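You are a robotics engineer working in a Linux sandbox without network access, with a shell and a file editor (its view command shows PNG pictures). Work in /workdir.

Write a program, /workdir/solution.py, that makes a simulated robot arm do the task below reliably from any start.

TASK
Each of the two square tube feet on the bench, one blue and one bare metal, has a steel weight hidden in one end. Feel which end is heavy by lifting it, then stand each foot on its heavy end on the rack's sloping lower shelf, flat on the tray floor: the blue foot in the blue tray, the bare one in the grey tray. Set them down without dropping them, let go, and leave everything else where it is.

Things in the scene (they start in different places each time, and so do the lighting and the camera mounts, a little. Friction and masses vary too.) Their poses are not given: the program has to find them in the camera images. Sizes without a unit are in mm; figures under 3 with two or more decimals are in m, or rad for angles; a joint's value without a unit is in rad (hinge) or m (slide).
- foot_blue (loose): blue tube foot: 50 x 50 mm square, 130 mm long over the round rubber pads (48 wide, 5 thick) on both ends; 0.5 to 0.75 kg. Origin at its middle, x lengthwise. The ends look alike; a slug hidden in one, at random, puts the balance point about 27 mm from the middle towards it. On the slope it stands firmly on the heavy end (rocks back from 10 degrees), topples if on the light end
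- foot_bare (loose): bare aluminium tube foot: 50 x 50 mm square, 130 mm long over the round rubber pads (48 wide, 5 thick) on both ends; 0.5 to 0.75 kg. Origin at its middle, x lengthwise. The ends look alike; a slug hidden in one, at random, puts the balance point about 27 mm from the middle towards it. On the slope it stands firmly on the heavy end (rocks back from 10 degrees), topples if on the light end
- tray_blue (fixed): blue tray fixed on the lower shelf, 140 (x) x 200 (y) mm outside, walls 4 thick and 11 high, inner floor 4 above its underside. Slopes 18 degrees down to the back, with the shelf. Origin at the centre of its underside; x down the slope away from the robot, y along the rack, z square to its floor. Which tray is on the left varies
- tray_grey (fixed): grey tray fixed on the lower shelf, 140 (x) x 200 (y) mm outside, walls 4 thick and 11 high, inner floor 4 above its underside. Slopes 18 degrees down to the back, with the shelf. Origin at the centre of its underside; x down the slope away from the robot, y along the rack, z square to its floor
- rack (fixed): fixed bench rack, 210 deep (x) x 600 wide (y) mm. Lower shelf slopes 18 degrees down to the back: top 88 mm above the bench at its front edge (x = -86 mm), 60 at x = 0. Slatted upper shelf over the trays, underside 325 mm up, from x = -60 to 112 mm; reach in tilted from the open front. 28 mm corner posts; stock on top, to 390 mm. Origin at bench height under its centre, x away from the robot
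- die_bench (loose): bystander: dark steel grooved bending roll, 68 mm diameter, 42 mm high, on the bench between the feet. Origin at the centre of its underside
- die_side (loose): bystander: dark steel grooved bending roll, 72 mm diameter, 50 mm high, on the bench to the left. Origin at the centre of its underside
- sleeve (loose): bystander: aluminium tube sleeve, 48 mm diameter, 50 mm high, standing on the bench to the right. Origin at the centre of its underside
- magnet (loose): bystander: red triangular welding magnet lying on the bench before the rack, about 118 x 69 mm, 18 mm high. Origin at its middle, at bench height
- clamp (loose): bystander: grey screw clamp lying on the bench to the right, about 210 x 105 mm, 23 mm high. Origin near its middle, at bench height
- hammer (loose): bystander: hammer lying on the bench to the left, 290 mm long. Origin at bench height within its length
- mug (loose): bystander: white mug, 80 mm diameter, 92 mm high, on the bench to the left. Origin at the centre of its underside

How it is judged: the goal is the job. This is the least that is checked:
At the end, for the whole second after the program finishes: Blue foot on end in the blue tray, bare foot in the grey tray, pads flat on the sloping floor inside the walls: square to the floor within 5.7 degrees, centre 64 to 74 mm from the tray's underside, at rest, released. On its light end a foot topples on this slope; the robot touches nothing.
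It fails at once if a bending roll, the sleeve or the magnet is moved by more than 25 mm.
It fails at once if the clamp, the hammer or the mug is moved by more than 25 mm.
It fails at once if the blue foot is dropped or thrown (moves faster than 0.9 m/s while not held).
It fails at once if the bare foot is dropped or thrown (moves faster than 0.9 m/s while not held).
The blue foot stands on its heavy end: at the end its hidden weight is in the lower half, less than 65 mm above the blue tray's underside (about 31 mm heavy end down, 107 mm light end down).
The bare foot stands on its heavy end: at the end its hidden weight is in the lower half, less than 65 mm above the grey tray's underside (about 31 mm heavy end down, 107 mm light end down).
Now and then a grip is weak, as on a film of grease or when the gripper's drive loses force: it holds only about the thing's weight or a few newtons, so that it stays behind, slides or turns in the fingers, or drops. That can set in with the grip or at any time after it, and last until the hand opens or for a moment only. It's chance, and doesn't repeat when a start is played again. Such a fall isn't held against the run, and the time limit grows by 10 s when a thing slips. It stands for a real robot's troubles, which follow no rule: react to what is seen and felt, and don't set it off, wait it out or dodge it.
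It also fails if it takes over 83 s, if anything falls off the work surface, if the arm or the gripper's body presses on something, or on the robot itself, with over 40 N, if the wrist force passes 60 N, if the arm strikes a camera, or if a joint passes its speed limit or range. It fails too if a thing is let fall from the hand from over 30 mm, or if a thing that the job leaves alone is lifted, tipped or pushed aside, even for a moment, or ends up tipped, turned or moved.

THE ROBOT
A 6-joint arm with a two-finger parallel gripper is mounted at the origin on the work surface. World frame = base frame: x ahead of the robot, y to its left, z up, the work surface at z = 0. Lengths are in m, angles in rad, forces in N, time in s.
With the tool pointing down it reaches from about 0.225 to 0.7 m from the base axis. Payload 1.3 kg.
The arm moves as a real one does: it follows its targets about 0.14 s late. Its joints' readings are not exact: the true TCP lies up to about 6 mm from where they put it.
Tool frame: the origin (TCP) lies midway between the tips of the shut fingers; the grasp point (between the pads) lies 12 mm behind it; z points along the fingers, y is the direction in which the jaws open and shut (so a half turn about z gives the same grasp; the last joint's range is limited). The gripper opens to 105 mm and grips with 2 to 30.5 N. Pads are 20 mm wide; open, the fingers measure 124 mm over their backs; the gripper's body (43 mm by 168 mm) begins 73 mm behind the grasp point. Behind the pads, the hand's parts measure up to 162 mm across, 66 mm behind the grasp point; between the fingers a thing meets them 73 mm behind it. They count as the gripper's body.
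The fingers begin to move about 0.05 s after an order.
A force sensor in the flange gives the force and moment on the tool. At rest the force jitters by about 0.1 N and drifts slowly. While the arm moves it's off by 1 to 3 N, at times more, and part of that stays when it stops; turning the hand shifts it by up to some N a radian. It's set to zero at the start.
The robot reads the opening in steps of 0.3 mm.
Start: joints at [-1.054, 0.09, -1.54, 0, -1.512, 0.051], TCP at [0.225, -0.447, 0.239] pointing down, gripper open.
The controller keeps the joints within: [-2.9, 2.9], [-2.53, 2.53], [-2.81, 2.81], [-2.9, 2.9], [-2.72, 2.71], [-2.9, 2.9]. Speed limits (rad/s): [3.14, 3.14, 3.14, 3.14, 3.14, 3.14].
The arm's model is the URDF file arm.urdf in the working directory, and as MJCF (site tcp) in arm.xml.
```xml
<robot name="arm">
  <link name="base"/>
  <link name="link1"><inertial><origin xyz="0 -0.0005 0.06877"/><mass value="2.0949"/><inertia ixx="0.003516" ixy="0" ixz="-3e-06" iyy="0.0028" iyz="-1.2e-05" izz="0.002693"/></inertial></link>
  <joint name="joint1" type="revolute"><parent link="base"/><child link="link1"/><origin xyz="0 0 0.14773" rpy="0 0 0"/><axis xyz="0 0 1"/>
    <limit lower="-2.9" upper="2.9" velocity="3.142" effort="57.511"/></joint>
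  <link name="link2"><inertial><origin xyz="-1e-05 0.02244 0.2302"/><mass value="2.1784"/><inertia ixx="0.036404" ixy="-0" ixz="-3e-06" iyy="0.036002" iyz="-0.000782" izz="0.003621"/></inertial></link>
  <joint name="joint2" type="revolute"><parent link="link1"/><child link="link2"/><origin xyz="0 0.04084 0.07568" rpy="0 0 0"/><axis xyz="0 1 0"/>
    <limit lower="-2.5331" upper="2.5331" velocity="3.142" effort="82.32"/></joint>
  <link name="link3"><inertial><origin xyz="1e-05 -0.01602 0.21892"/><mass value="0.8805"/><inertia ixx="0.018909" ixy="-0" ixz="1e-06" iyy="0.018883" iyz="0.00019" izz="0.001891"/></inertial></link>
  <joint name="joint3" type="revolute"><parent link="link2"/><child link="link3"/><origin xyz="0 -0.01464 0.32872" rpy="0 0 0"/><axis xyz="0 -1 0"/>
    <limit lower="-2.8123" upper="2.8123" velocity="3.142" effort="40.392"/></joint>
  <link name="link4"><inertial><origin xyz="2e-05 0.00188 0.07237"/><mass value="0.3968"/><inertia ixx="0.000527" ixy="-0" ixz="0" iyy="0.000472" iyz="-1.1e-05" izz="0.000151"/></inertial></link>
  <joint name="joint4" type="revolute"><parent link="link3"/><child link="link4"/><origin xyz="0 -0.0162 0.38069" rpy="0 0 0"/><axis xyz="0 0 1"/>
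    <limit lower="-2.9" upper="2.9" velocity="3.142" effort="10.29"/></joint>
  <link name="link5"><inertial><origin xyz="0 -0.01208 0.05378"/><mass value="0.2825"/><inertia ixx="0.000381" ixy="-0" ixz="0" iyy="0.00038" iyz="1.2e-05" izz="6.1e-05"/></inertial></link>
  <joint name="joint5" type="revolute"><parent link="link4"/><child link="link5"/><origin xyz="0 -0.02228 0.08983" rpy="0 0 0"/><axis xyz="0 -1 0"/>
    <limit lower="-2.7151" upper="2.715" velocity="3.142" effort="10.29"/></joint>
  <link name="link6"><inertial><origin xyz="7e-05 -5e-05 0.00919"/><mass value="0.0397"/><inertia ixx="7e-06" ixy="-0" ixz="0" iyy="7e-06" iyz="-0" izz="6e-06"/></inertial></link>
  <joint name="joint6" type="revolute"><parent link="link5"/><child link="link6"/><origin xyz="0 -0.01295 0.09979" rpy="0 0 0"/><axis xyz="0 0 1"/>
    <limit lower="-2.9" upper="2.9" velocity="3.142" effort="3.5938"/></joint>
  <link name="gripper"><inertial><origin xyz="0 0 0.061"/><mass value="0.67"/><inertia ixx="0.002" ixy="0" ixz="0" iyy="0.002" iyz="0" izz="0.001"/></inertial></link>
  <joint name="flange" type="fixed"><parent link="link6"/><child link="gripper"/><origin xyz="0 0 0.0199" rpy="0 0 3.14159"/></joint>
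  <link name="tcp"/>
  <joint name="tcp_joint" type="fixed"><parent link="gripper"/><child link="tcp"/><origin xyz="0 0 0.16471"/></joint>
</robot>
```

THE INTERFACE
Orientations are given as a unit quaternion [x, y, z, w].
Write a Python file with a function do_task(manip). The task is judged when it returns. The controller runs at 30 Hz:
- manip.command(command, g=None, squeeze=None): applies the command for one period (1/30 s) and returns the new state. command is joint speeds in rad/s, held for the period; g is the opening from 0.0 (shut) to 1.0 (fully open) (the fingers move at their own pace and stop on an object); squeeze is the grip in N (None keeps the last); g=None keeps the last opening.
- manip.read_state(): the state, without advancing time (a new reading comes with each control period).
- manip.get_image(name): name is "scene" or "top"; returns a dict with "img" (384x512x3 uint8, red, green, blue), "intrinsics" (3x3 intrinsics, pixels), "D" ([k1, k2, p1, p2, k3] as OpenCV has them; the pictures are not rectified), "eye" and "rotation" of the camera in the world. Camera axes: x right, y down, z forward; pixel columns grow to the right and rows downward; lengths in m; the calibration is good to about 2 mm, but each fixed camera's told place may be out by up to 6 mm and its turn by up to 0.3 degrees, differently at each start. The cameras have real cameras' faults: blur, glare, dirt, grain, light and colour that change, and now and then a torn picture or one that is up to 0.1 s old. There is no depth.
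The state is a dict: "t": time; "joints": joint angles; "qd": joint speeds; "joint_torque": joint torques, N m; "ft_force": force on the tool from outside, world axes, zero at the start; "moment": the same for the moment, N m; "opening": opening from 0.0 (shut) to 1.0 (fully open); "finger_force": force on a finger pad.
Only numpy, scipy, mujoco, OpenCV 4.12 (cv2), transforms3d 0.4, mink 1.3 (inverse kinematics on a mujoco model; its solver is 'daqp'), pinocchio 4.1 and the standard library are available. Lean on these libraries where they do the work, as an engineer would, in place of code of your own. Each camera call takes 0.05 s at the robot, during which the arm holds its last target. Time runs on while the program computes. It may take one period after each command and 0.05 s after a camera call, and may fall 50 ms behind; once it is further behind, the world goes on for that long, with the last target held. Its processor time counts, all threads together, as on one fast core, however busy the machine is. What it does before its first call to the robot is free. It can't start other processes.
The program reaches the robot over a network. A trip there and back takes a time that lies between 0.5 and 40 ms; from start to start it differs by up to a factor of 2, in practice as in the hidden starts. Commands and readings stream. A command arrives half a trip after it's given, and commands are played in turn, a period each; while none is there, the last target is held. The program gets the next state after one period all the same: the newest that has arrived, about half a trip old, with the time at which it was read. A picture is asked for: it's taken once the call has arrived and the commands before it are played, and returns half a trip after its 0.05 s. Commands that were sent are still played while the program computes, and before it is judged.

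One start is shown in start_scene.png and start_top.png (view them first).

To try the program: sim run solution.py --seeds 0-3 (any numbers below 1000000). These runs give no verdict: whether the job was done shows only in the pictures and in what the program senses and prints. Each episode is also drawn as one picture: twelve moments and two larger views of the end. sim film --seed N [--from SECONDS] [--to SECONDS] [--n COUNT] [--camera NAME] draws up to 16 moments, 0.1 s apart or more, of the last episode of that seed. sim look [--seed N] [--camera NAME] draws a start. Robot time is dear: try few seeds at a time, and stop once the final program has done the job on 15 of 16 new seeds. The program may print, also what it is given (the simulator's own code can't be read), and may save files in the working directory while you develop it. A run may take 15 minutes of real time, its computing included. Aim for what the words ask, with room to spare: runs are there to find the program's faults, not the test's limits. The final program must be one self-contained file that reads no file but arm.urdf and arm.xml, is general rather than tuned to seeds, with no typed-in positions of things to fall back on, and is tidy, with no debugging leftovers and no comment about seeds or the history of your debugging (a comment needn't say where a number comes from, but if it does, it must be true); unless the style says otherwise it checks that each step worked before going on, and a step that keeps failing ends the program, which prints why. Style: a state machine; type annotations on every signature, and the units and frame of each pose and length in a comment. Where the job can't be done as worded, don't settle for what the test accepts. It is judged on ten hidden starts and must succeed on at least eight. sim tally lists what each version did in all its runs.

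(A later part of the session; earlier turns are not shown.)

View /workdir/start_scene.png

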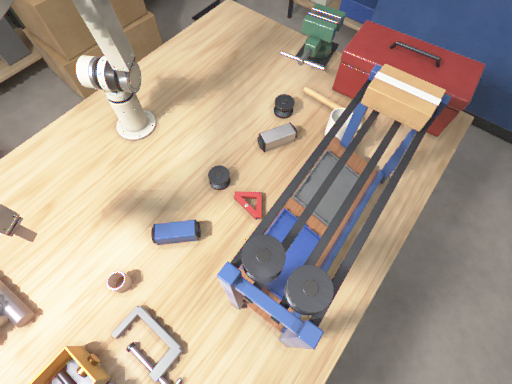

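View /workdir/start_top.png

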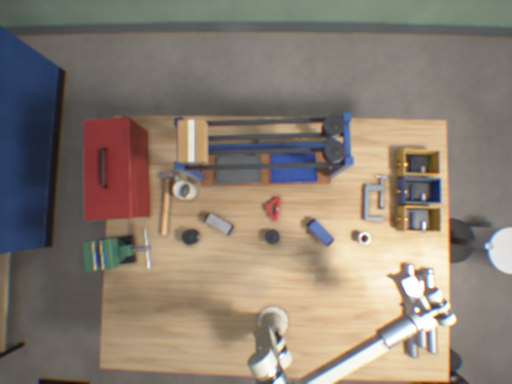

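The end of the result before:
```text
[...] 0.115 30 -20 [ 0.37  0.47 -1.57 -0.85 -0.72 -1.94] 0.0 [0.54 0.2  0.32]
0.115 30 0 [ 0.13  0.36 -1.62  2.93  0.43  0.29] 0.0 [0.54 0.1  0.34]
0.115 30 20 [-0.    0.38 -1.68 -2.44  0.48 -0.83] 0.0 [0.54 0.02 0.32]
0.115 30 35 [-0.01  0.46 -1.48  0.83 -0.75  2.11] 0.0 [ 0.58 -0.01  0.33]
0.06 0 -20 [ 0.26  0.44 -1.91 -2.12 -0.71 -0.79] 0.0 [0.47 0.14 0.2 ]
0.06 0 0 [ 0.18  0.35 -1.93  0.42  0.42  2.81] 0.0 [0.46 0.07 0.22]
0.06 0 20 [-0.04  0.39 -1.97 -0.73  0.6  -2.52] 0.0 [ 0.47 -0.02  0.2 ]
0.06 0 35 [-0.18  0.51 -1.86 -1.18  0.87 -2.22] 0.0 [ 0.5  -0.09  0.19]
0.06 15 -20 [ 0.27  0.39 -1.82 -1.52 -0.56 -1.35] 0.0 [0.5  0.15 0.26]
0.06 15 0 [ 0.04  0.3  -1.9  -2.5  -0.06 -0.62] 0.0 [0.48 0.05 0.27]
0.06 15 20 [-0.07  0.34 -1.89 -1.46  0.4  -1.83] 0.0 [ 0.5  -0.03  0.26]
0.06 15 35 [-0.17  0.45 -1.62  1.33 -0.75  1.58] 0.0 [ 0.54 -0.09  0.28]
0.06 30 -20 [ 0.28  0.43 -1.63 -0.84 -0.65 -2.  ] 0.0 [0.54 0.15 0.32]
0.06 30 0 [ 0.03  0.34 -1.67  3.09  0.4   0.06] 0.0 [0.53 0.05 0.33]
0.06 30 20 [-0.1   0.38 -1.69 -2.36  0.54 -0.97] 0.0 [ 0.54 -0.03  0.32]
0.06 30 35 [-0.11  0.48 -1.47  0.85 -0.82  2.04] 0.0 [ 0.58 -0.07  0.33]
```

```bash
cd /workdir; cat > parts/arm.py <<'E'


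# ---------------------------------------------------------------------------------- arm

# Hand frame: origin at the grasp point between the pads, z along the fingers, y across the jaws.
GRASP_DEPTH = 0.012                           # m, grasp point behind the TCP
STROKE = 0.105                                # m, widest opening
PERIOD = 1.0 / 30.0                           # s
JOINT_RANGE = np.array([2.9, 2.53, 2.81, 2.9, 2.71, 2.9]) - 0.06   # rad, plus or minus, with a margin


class Kinematics:
    """Forward and inverse kinematics of the hand frame."""

    def __init__(self) -> None:
        spec = mujoco.MjSpec.from_file("arm.xml")
        tcp = spec.site("tcp")
        spec.body("gripper").add_site(name="hand", pos=tcp.pos - [0.0, 0.0, GRASP_DEPTH])
        self.config = mink.Configuration(spec.compile())
        self.task = mink.FrameTask("hand", "site", position_cost=1.0, orientation_cost=0.3, lm_damping=0.05)

    def hand(self, joints: Array) -> Array:
        """Hand pose (world) at the given joint angles (rad)."""
        self.config.update(joints)
        site = self.config.data.site("hand")
        return pose(site.xpos, site.xmat.reshape(3, 3))

    def solve(self, hand: Array, guess: Array) -> Array | None:
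        """Joint angles (rad) near `guess` that give the hand pose (world), limits aside."""
        self.config.update(guess)
        self.task.set_target(mink.SE3.from_matrix(hand))
        for _ in range(25):
            step = mink.solve_ik(self.config, [self.task], 1.0, "daqp", damping=1e-8, limits=[])
            self.config.integrate_inplace(step, 1.0)
            if np.abs(step).max() < 2e-3:
                return self.config.q if np.abs(self.task.compute_error(self.config)).max() < 1e-3 else None
        return None

    def postures(self, hand: Array) -> Iterator[Array]:
        """Elbow-up joint angles (rad) within range that give the hand pose (world): each way of the wrist."""
        wrist = hand[:3, 3] - 0.27 * hand[:3, 2]   # m, world
        arm = np.array([np.arctan2(wrist[1], wrist[0]), 0.35, -1.85, 0.0, 0.0, 0.0])
        # With the wrist straight the hand points along the forearm, and joints 4 to 6 act as z-y-z angles.
        a, b, c = Rotation.from_matrix(self.hand(arm)[:3, :3].T @ hand[:3, :3]).as_euler("ZYZ")
        for angles in ((a, b, c), (a + np.pi, -b, c + np.pi)):
            joints = self.solve(hand, np.r_[arm[:3], angles])
            if joints is not None:
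                joints = (joints + np.pi) % (2 * np.pi) - np.pi
                if np.all(np.abs(joints) < JOINT_RANGE):
                    yield joints

    def line(self, joints: Array, *hands: Array) -> Array | None:
        """Joint path (rad) that takes the hand straight through the poses (world); None if there is none."""
        path = [joints]
        for goal in hands:
            start = self.hand(path[-1])
            shift = goal[:3, 3] - start[:3, 3]
            spin = Rotation.from_matrix(goal[:3, :3] @ start[:3, :3].T).as_rotvec()
            count = int(max(np.linalg.norm(shift) / 0.025, np.linalg.norm(spin) / 0.12)) + 1
            for s in np.arange(1, count + 1) / count:
                between = pose(start[:3, 3] + s * shift, Rotation.from_rotvec(s * spin).as_matrix() @ start[:3, :3])
                step = self.solve(between, path[-1])
                if step is None or np.abs(step - path[-1]).max() > 0.45 or np.any(np.abs(step) > JOINT_RANGE):
                    return None
                path.append(step)
        return np.array(path)


class Arm:
    """The robot: plays joint paths smoothly and keeps the newest readings."""

    def __init__(self, manip: Any) -> None:
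        self.manip = manip
        self.kin = Kinematics()
        self.readings = [manip.read_state()]
        self.joints = np.array(self.readings[0]["joints"], float)   # rad, the controller's target
        self.opening, self.squeeze = STROKE, 30.0                   # m, N

    @property
    def hand(self) -> Array:
        """Commanded hand pose (world)."""
        return self.kin.hand(self.joints)

    def recent(self, key: str, count: int) -> Array:
        """Mean of the last `count` readings of one quantity."""
        return np.mean([reading[key] for reading in self.readings[-count:]], axis=0)

    def step(self, joints: Array) -> None:
        """Move the target to `joints` (rad) within one period."""
        speeds = (joints - self.joints) / PERIOD
        self.readings.append(self.manip.command(speeds, g=self.opening / STROKE, squeeze=self.squeeze))
        self.joints = joints

    def wait(self, seconds: float) -> None:
        for _ in range(round(seconds / PERIOD)):
            self.step(self.joints)

    def follow(self, path: Array, speed: float, rate: float = 1.5, ease: float = 0.5,
               stop: Callable[[], bool] | None = None) -> bool:
        """Play a joint path (rad), the hand at up to `speed` m/s and the joints at up to `rate` rad/s.

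        It takes `ease` s to get up to speed. Returns whether `stop` ended it early.
        """
        points = np.array([self.kin.hand(q)[:3, 3] for q in path])
        lapses = np.maximum(np.linalg.norm(np.diff(points, axis=0), axis=1) / speed,
                            np.abs(np.diff(path, axis=0)).max(axis=1) / rate)
        knots = np.r_[0.0, np.cumsum(lapses + 1e-6)]
        times = np.linspace(0.0, knots[-1], int(knots[-1] / PERIOD) + 2)
        rough = np.stack([np.interp(times, knots, joint) for joint in path.T], axis=1)
        window = np.hanning(round(ease / PERIOD) + 3)[1:-1]
        padded = np.pad(rough, ((len(window) - 1,) * 2, (0, 0)), mode="edge")
        smooth = np.stack([np.convolve(joint, window / window.sum(), "valid") for joint in padded.T], axis=1)
        for joints in smooth[1:]:
            last = self.joints
            self.step(joints)
            if stop is not None and stop():
                self._brake(joints - last)
                return True
        return False

    def _brake(self, stride: Array) -> None:
        """Come to rest from a speed of `stride` rad per period."""
        count = int(np.abs(stride).max() / PERIOD / 0.25)
        for left in range(count, 0, -1):
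            self.step(np.clip(self.joints + stride * left / (count + 1), -JOINT_RANGE, JOINT_RANGE))

    def look(self) -> list[View]:
        """Fresh views from both cameras; the sharper one counts for more."""
        return [View([self.manip.get_image(name) for _ in range(3)], weight)
                for name, weight in (("scene", 0.65), ("top", 0.35))]
E
cat > exp1_body.py <<'E'
import pickle,os,time
def do_task(manip):
    arm=Arm(manip); kin=arm.kin; marks=[]; imgs=[]; cmds=[]
    def mark(s): marks.append((s,len(arm.readings),arm.joints.copy())); print(s,round(arm.readings[-1]['t'],2),arm.recent('ft_force',5).round(2),arm.recent('moment',5).round(3),round(arm.readings[-1]['opening']*105,1),round(arm.readings[-1]['finger_force'],1),(kin.hand(arm.readings[-1]['joints'])-arm.hand)[:3,3].round(4))
    def snap(s): imgs.append((s,arm.readings[-1]['joints'],[[manip.get_image(n) for _ in range(3)] for n in('scene','top')]))
    def jl(a,b): return np.linspace(a,b,20)
    try:
        views=arm.look(); rack,s=find_rack(views); tr=find_trays(views,rack)
        spots=grid(np.arange(0.3,0.55,.007),np.arange(-.35,.35,.007))
        F={c:find_foot(views,c,np.eye(4),spots,False)[0] for c in tr}
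        for c in F:
            up=pose([0,0,.16]); opts=[]
            for fl in (0,np.pi):
                H=F[c]@pose([0,0,.002])@turn('z',fl)@turn('x',np.pi)
                opts+=[(q,H) for q in kin.postures(up@H) if abs(q[3])<1]
            q,H=min(opts,key=lambda o:abs(o[0][5]))
            arm.opening=.089; arm.squeeze=30.
            arm.follow(jl(arm.joints,q),.5); arm.follow(kin.line(arm.joints,H),.2); arm.wait(.5); mark('down')
            f0,m0=arm.recent('ft_force',5),arm.recent('moment',5)
            arm.opening=0; arm.wait(1.0); mark('closed')
            arm.follow(kin.line(arm.joints,pose([0,0,.02])@H),.05); arm.wait(.5); mark('lifted'); arm.wait(1.); mark('lifted2'); snap('lifted')
            f,m=arm.recent('ft_force',10)-f0,arm.recent('moment',10)-m0
            lever=(m@H[:3,1])/(np.cross(H[:3,0],[0,0,f[2]])@H[:3,1]); print('lever',lever,f,m@H[:3,:3])
            sg=np.sign(lever); plans=[]; t0=time.process_time()
            for psi in (-.35,-.18,0,.18,.35):
                G=tr[c]@pose([-.008,0,.069])@turn('z',psi)@turn('y',np.pi/2)@turn('z',0 if sg>0 else np.pi)
                n=tr[c][:3,2]
                for q in kin.postures(G):
                    A=pose(.03*n)@G
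                    p=kin.line(q,A,pose(-.13*tr[c][:3,0]*[1,1,0.3])@A)
                    if p is not None: plans.append((np.abs(p[-1]-arm.joints).max()+2*np.abs(np.diff(p,axis=0)).max(1).sum(),psi,p,G))
            _,psi,p,G=min(plans,key=lambda x:x[0]); print('plan',len(plans),psi,p[0].round(2),p[-1].round(2),arm.joints.round(2),time.process_time()-t0)
            l=kin.line(arm.joints,up@H); j=jl(l[-1],p[-1]); print(np.array([kin.hand(q)[:3,3] for q in j[::3]]).round(3))
            arm.follow(np.vstack([l,j[1:]]),.3,1.3); arm.wait(.5); mark('pre'); snap('pre')
            arm.follow(p[::-1][:-2],.15); arm.follow(kin.line(arm.joints,pose(.016*n)@G),.05); arm.wait(.5); mark('hover')
            f1=arm.recent('ft_force',5)
            hit=arm.follow(kin.line(arm.joints,pose(-.015*n)@G),.012,ease=.2,stop=lambda:(arm.recent('ft_force',1)-f1)@n>4)
            mark('hit'); arm.wait(.5); mark('settled'); print(hit,(np.linalg.inv(tr[c])@arm.hand)[:3,3])
            arm.squeeze=4.; arm.wait(.6); mark('soft'); arm.opening=.089; arm.wait(.7); mark('open')
            arm.follow(kin.line(arm.joints,arm.hand@pose([0,0,-.13])),.15); arm.wait(.3); mark('out'); snap('out')
    finally:
        pickle.dump((arm.readings,marks,imgs),open('data/e%d.pkl'%len([f for f in os.listdir('data') if f[0]=='e']),'wb'))
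E
cat parts/head.py parts/vision.py parts/arm.py exp1_body.py > exp1.py
python - <<'E'
exec(open('/workdir/exp1.py').read())
k=Kinematics()
for q in ([.3,.3,-1.8,.5,-1,1],[.3,.4,-1.8,-2,.6,2.5],[.3,.4,-1.8,.3,.4,-.5]):
    t=time.time();print([p.round(2) for p in k.postures(k.hand(np.array(q)))],time.time()-t)
E
```

```text
[array([ 0.18,  0.3 , -1.88, -2.63,  0.99, -2.29]), array([ 0.3,  0.3, -1.8,  0.5, -1. ,  1. ])] 0.004111528396606445
[array([ 0.3,  0.4, -1.8, -2. ,  0.6,  2.5]), array([ 0.37,  0.4 , -1.67,  0.97, -0.62, -0.4 ])] 0.0020759105682373047
[array([ 0.3,  0.4, -1.8,  0.3,  0.4, -0.5])] 0.0021965503692626953
```

```bash
cd /workdir; sim run exp1.py --seeds 1-1 --film; ls pics
```

```text
seed 1: ran (40.65 s, 0.27 s of it while the program computed)
  peaks (forces smoothed over 0.04 s; joint_speed as a share of its limit): {'wrist_N': 7.8, 'joint_speed': 0.47}
  printed:
    down 4.06 [-0.47  8.41 -0.02] [0.045 0.002 0.12 ] 89.1 0.0 [ 0.0014 -0.0007  0.0016]
    closed 5.06 [-2.42  9.63  3.24] [0.353 0.404 0.111] 49.8 29.9 [ 0.0007 -0.0003  0.0009]
    lifted 6.49 [-0.7   8.38 -6.02] [-0.064  0.093  0.122] 49.8 29.9 [ 0.001  -0.0004  0.001 ]
    lifted2 7.49 [-0.58  8.26 -5.97] [-0.067  0.104  0.124] 49.8 29.9 [ 0.0011 -0.0005  0.0012]
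    lever 0.025504596442457603 [-0.09220367 -0.12493696 -5.94274325] [-0.00134399 -0.15156727 -0.00252253]
    plan 8 0 [-0.16  0.35 -1.99 -0.5   0.49 -2.77] [-0.25 -0.04 -2.33 -0.7   0.49 -2.6 ] [-0.47  0.26 -1.8   0.   -1.08 -1.32] 0.052010613000000205
    [[ 0.434 -0.25   0.187]
     [ 0.469 -0.276  0.161]
     [ 0.507 -0.288  0.149]
     [ 0.545 -0.28   0.148]
     [ 0.578 -0.247  0.154]
     [ 0.6   -0.191  0.162]
     [ 0.603 -0.114  0.172]]
    pre 11.01 [ -7.47   2.61 -12.6 ] [-0.084  1.493  0.035] 49.8 29.9 [ 0.001  -0.0006  0.002 ]
    hover 14.18 [ -7.43   2.94 -12.66] [-0.081  1.498  0.032] 49.8 29.9 [0.001  0.0005 0.0018]
    hit 16.02 [-9.21  3.02 -8.72] [0.024 1.024 0.094] 49.8 29.9 [ 0.0028 -0.0001  0.0069]
    settled 16.52 [-11.05   3.37  -1.08] [0.201 0.019 0.187] 49.8 29.9 [ 0.003  -0.0001  0.0068]
    True [-7.94152213e-03  3.17439467e-05  6.43166063e-02]
    soft 17.12 [-8.51  2.97 -1.09] [ 0.077 -0.289  0.076] 50.0 4.0 [ 0.003  -0.0002  0.0066]
    open 17.82 [-7.51  2.79 -6.97] [-0.025  0.594  0.034] 89.1 0.0 [-0.0001 -0.0002 -0.0007]
    out 19.52 [-7.23  2.58 -7.31] [-0.024  0.585  0.031] 89.1 0.0 [ 0.001  -0.0001  0.0014]
    down 23.66 [-3.74  8.67  0.39] [0.052 0.018 0.1  ] 89.1 0.0 [0.0013 0.0007 0.0015]
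    closed 24.66 [-2.45  7.3   0.1 ] [-0.217 -0.146  0.087] 49.8 30.0 [0.0013 0.0006 0.0011]
    lifted 26.09 [-3.56  8.74 -6.7 ] [-0.142  0.015  0.101] 49.8 30.0 [0.0009 0.0005 0.001 ]
    lifted2 27.09 [-3.69  8.78 -6.82] [-0.139  0.019  0.098] 49.8 30.0 [0.001  0.0006 0.0012]
    lever 0.02683221687744985 [ 0.02198382  0.06546178 -7.14683454] [ 0.01009934 -0.19176541 -0.0004268 ]
    plan 8 0.35 [ 0.14  0.34 -2.01 -0.57  0.55 -2.62] [ 0.17 -0.07 -2.36 -0.59  0.49 -2.58] [ 0.49  0.25 -1.82  0.   -1.08 -1.11] 0.047758219000000324
    [[0.449 0.208 0.187]
     [0.505 0.183 0.16 ]
     [0.551 0.158 0.146]
     [0.585 0.141 0.143]
     [0.603 0.132 0.149]
     [0.604 0.134 0.159]
     [0.586 0.144 0.171]]
    pre 30.57 [ -6.64   1.83 -13.82] [-0.672  1.445  0.041] 49.8 30.0 [0.0011 0.0003 0.0021]
    hover 33.75 [ -7.21   1.52 -13.45] [-0.669  1.458  0.039] 49.8 30.0 [0.0009 0.0001 0.0018]
    hit 35.28 [-8.29  1.02 -9.54] [-0.517  1.059  0.037] 49.8 30.0 [0.0027 0.0004 0.0067]
    settled 35.78 [-10.26   0.29  -1.05] [-0.124  0.045  0.038] 49.8 30.0 [0.0028 0.0006 0.0065]
    True [-7.98227395e-03  2.28687462e-05  6.79021484e-02]
    soft 36.38 [-7.9   1.43 -1.19] [ 0.103 -0.257  0.106] 50.0 4.0 [0.0027 0.0011 0.0062]
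    open 37.08 [-7.11  1.28 -6.73] [-0.215  0.523  0.04 ] 89.1 0.0 [-0.0004  0.0003 -0.0012]
    out 38.78 [-6.83  1.94 -7.09] [-0.215  0.519  0.037] 89.1 0.0 [0.0009 0.0002 0.0013]
seed 1 drawn, picture: /workdir/pics/film_13_1.png
1 run
a.png
b.png
c.png
film_13_1.png
look_1.png
m_scene.png
m_top.png
s0.png
t0.png
```

View /workdir/pics/film_13_1.png

```bash
cd /workdir; python -c "import matplotlib" ; cat > m4.py <<'E'
import pickle,cv2,numpy as np
r,m,im=pickle.load(open('data/e0.pkl','rb'))
t=[]
for s,q,(a,b) in im:
    t.append(np.vstack([cv2.resize(a[0]['img'][20:330,100:400],None,fx=2,fy=2,interpolation=cv2.INTER_CUBIC),cv2.resize(b[0]['img'][100:280,170:370],None,fx=3,fy=3,interpolation=cv2.INTER_CUBIC)]))
cv2.imwrite('pics/a.png',np.hstack(t[:3])[...,::-1]);cv2.imwrite('pics/b.png',np.hstack(t[3:])[...,::-1])
np.set_printoptions(precision=2,suppress=True,linewidth=150)
for i in range(m[0][1]-6,m[7][1],4): print(i,round(r[i]['t'],2),r[i]['ft_force'],r[i]['moment'].round(3),round(r[i]['opening']*105,1),round(r[i]['finger_force'],1))
E
python m4.py
```

View /workdir/pics/a.png

View /workdir/pics/b.png

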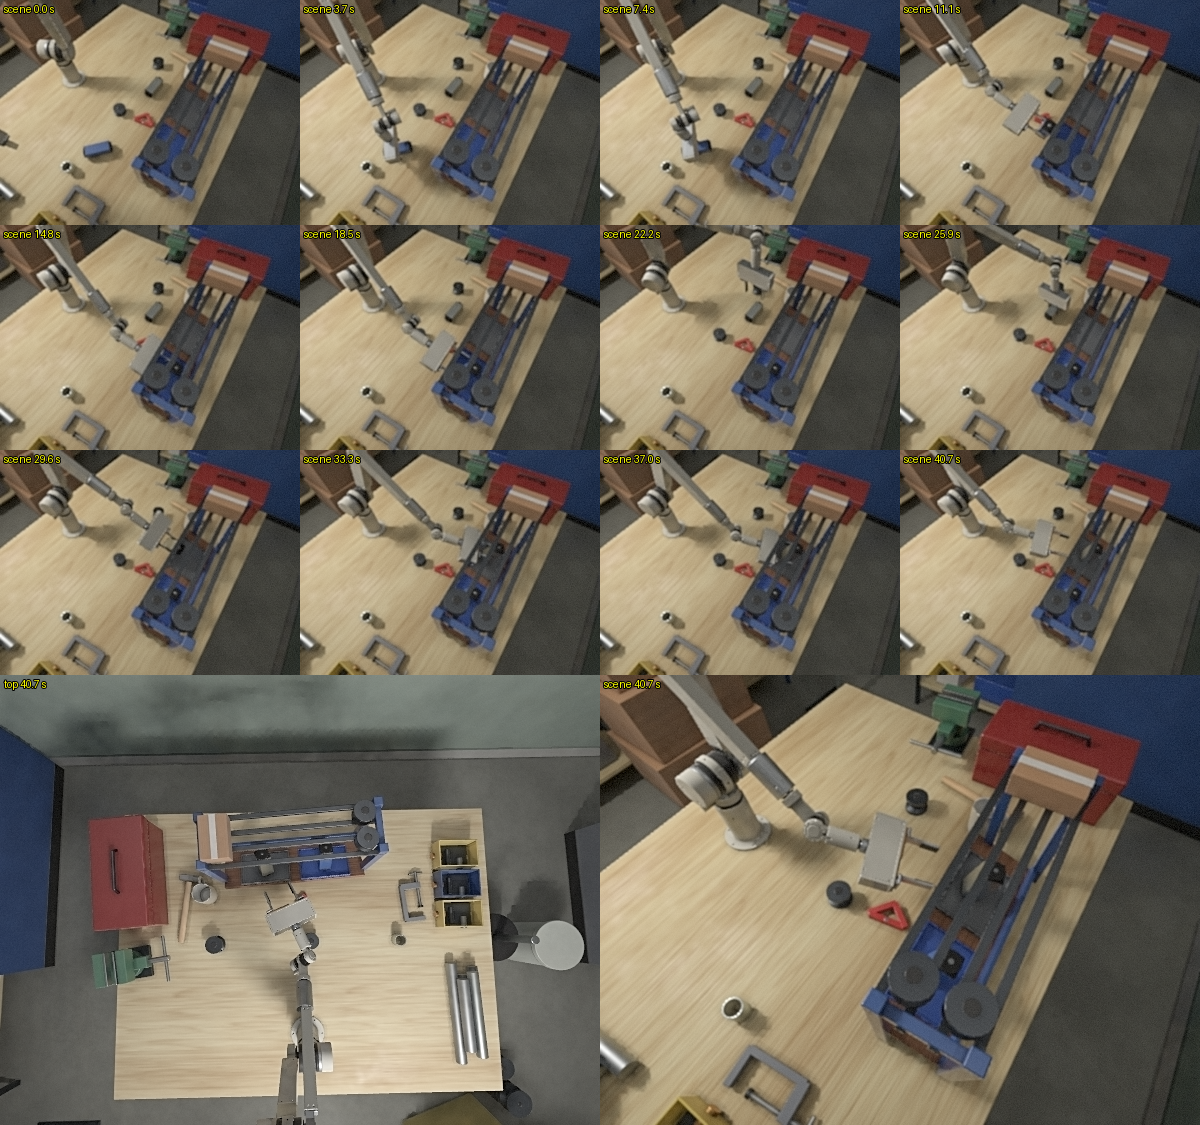

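```text
93 3.89 [-0.32  8.31 -0.09] [0.05 0.01 0.12] 89.1 0.0
97 4.03 [-0.72  8.25 -0.01] [ 0.05 -0.01  0.1 ] 89.1 0.0
101 4.16 [-0.46  8.43  0.09] [ 0.06 -0.01  0.13] 88.6 0.0
105 4.29 [-0.41  8.46 -0.09] [0.04 0.02 0.11] 66.0 0.0
109 4.42 [-2.28  9.36  3.3 ] [0.33 0.42 0.11] 49.8 29.9
113 4.56 [-2.39  9.75  3.16] [0.36 0.4  0.1 ] 49.8 29.9
117 4.69 [-2.44  9.56  3.17] [0.36 0.39 0.12] 49.8 29.9
121 4.83 [-2.26  9.76  3.1 ] [0.34 0.4  0.13] 49.8 29.9
125 4.96 [-2.54  9.63  3.18] [0.34 0.41 0.11] 49.8 29.9
129 5.09 [-2.44  9.56  3.28] [0.35 0.4  0.14] 49.8 29.9
133 5.22 [-2.41  9.54  3.22] [0.36 0.4  0.12] 49.8 29.9
137 5.36 [-2.39  9.78  3.19] [0.35 0.39 0.1 ] 49.8 29.9
141 5.49 [ 2.29  7.19 -2.1 ] [-0.2  -0.5   0.07] 49.8 29.9
145 5.62 [-1.28  8.78 -6.44] [-0.03  0.15  0.12] 49.8 29.9
149 5.76 [-0.94  8.68 -6.43] [-0.05  0.11  0.12] 49.8 29.9
153 5.89 [-0.68  8.35 -6.27] [-0.08  0.08  0.13] 49.8 29.9
157 6.03 [-0.54  8.09 -5.92] [-0.07  0.09  0.13] 49.8 29.9
161 6.16 [-0.22  8.25 -6.11] [-0.06  0.11  0.11] 49.8 29.9
165 6.29 [-0.54  8.4  -6.07] [-0.07  0.1   0.12] 49.8 29.9
169 6.42 [-0.43  8.5  -5.83] [-0.05  0.07  0.13] 49.8 29.9
173 6.56 [-0.46  8.11 -6.  ] [-0.07  0.11  0.13] 49.8 29.9
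177 6.69 [-0.59  8.4  -5.75] [-0.07  0.08  0.13] 49.8 29.9
181 6.83 [-0.62  8.35 -5.75] [-0.07  0.09  0.12] 49.8 29.9
185 6.96 [-0.64  8.53 -5.96] [-0.06  0.1   0.14] 49.8 29.9
189 7.09 [-0.49  8.33 -6.  ] [-0.08  0.1   0.14] 49.8 29.9
193 7.22 [-0.44  8.28 -5.97] [-0.08  0.1   0.12] 49.8 29.9
197 7.36 [-0.62  8.24 -5.87] [-0.06  0.12  0.12] 49.8 29.9
201 7.49 [-0.53  8.33 -6.11] [-0.06  0.09  0.13] 49.8 29.9
205 8.18 [-0.6   8.51 -5.85] [-0.05  0.11  0.13] 49.8 29.9
209 8.31 [-0.94  8.61 -6.19] [-0.07  0.09  0.14] 49.8 29.9
213 8.44 [-0.77  8.33 -7.77] [-0.08  0.12  0.11] 49.8 29.9
217 8.57 [ 0.65  8.76 -7.7 ] [-0.07  0.11  0.12] 49.8 29.9
221 8.71 [-0.32  7.8  -6.66] [-0.07  0.1   0.12] 49.8 29.9
225 8.84 [-0.2   6.9  -4.07] [-0.02  0.15  0.11] 49.8 29.9
229 8.97 [-2.41  7.94 -4.84] [0.08 0.21 0.14] 49.8 29.9
233 9.11 [-2.35  8.34 -5.45] [0.11 0.27 0.12] 49.8 29.9
237 9.24 [-2.05  9.67 -6.01] [0.23 0.41 0.13] 49.8 29.9
241 9.38 [-5.44  7.99 -8.09] [0.33 0.56 0.13] 49.8 29.9
245 9.51 [-5.97  9.12 -9.22] [0.38 0.7  0.13] 49.8 29.9
249 9.64 [ -6.89   7.73 -10.1 ] [0.42 0.81 0.1 ] 49.8 29.9
253 9.78 [-7.3   6.83 -8.7 ] [0.43 1.   0.08] 49.8 29.9
257 9.91 [ -7.62   6.74 -11.43] [0.38 1.12 0.08] 49.8 29.9
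261 10.04 [ -5.67   5.31 -10.78] [0.3  1.27 0.06] 49.8 29.9
265 10.18 [ -7.82   5.96 -10.68] [0.19 1.35 0.06] 49.8 29.9
269 10.31 [ -5.32   2.35 -12.  ] [0.11 1.44 0.13] 49.8 29.9
273 10.44 [ -8.31   3.56 -11.08] [0.02 1.48 0.15] 49.8 29.9
277 10.57 [ -7.89   3.24 -13.34] [-0.04  1.47  0.1 ] 49.8 29.9
281 10.71 [ -7.65   2.44 -12.55] [-0.08  1.5   0.05] 49.8 29.9
285 10.84 [ -7.77   2.65 -12.62] [-0.08  1.5   0.03] 49.8 29.9
289 10.97 [ -7.34   2.51 -12.4 ] [-0.08  1.49  0.03] 49.8 29.9
293 11.65 [ -7.38   2.53 -12.86] [-0.09  1.49  0.03] 49.8 29.9
297 11.78 [ -7.3    2.37 -13.08] [-0.1   1.5   0.03] 49.8 29.9
301 11.92 [ -8.63   2.93 -12.63] [-0.09  1.54  0.04] 49.8 29.9
305 12.05 [ -7.44   2.46 -12.83] [-0.09  1.52  0.02] 49.8 29.9
309 12.18 [ -8.43   3.11 -11.96] [-0.07  1.51  0.05] 49.8 29.9
313 12.32 [ -7.79   2.11 -13.5 ] [-0.08  1.5   0.05] 49.8 29.9
317 12.45 [ -7.69   2.92 -12.16] [-0.07  1.51  0.02] 49.8 29.9
321 12.58 [ -7.35   3.5  -12.81] [-0.08  1.51  0.05] 49.8 29.9
325 12.72 [ -8.36   1.69 -11.32] [-0.07  1.49  0.04] 49.8 29.9
329 12.85 [ -7.07   3.09 -12.7 ] [-0.07  1.48  0.05] 49.8 29.9
333 12.98 [ -7.47   2.39 -12.7 ] [-0.1   1.51  0.04] 49.8 29.9
337 13.12 [ -7.8    2.85 -12.5 ] [-0.08  1.5   0.05] 49.8 29.9
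341 13.25 [ -7.47   3.19 -12.35] [-0.06  1.5   0.03] 49.8 29.9
345 13.38 [ -7.87   3.21 -12.63] [-0.08  1.5   0.02] 49.8 29.9
349 13.52 [ -7.56   2.82 -12.29] [-0.08  1.46  0.03] 49.8 29.9
353 13.65 [ -7.25   2.77 -13.24] [-0.08  1.54  0.03] 49.8 29.9
357 13.78 [ -7.73   2.91 -12.82] [-0.1   1.51  0.06] 49.8 29.9
361 13.92 [ -7.63   3.12 -12.65] [-0.08  1.49  0.03] 49.8 29.9
365 14.05 [ -7.47   2.98 -12.7 ] [-0.08  1.53  0.03] 49.8 29.9
369 14.18 [ -7.25   2.82 -12.41] [-0.07  1.49  0.04] 49.8 29.9
373 14.32 [ -7.77   2.87 -12.77] [-0.1   1.49  0.03] 49.8 29.9
377 14.45 [ -8.18   3.15 -12.57] [-0.07  1.47  0.03] 49.8 29.9
381 14.58 [ -7.97   3.33 -12.81] [-0.09  1.49  0.03] 49.8 29.9
385 14.72 [ -7.74   2.82 -12.42] [-0.09  1.49  0.04] 49.8 29.9
389 14.85 [ -7.72   3.03 -12.08] [-0.07  1.49  0.04] 49.8 29.9
393 14.98 [ -7.64   2.82 -12.23] [-0.08  1.49  0.04] 49.8 29.9
397 15.12 [ -8.13   2.59 -12.48] [-0.08  1.5   0.04] 49.8 29.9
401 15.25 [ -7.76   2.84 -12.92] [-0.08  1.51  0.03] 49.8 29.9
405 15.38 [ -7.26   2.32 -12.4 ] [-0.1   1.49  0.05] 49.8 29.9
409 15.52 [ -7.57   2.92 -12.5 ] [-0.07  1.5   0.06] 49.8 29.9
413 15.65 [ -7.96   2.68 -12.87] [-0.09  1.5   0.03] 49.8 29.9
417 15.78 [ -8.24   2.91 -11.85] [-0.07  1.36  0.07] 49.8 29.9
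421 15.92 [-8.94  3.2  -9.39] [0.02 1.1  0.07] 49.8 29.9
425 16.05 [-9.81  3.1  -6.85] [0.1  0.77 0.11] 49.8 29.9
429 16.18 [-10.83   3.49  -3.69] [0.16 0.39 0.18] 49.8 29.9
433 16.32 [-10.98   3.67  -1.54] [0.19 0.09 0.19] 49.8 29.9
437 16.45 [-10.98   3.38  -1.08] [0.2  0.02 0.19] 49.8 29.9
Traceback (most recent call last):
  File "<string>", line 1, in <module>
    import matplotlib
ModuleNotFoundError: No module named 'matplotlib'
```

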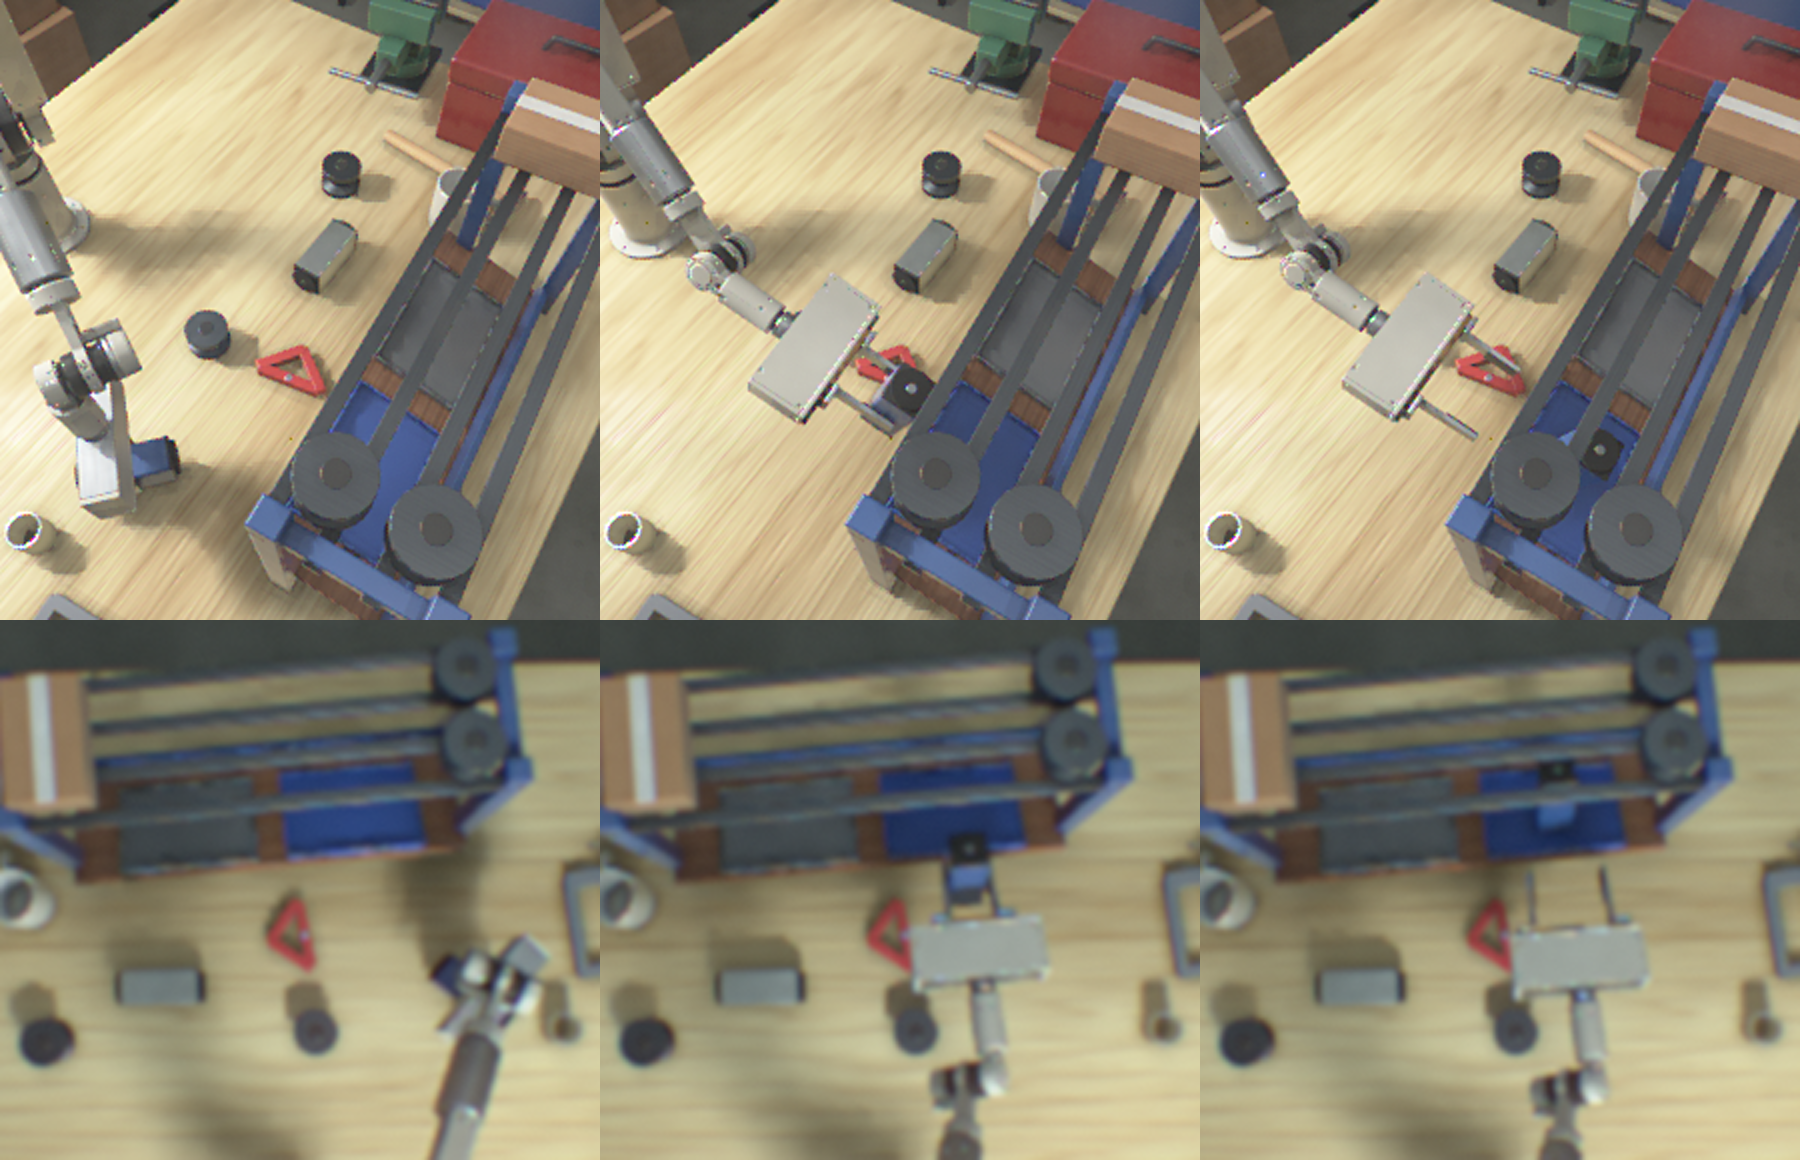

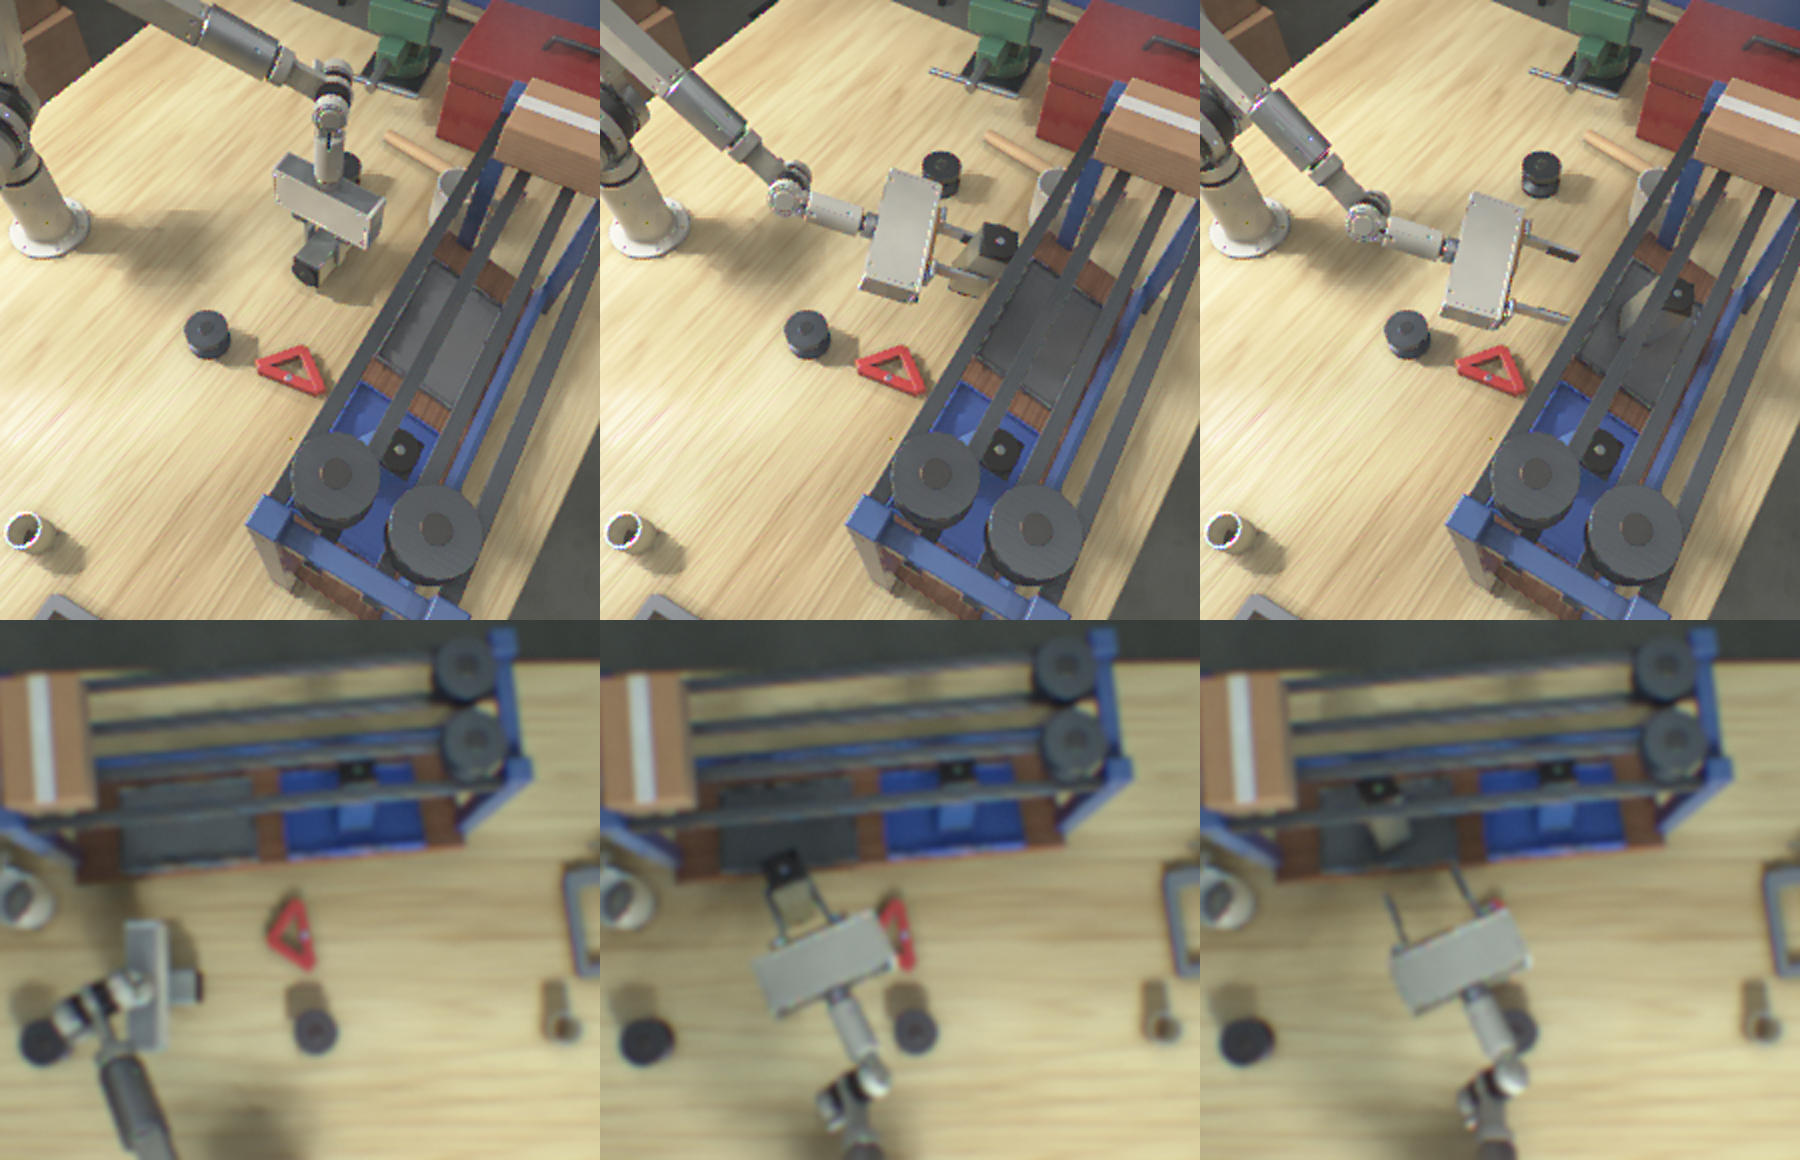

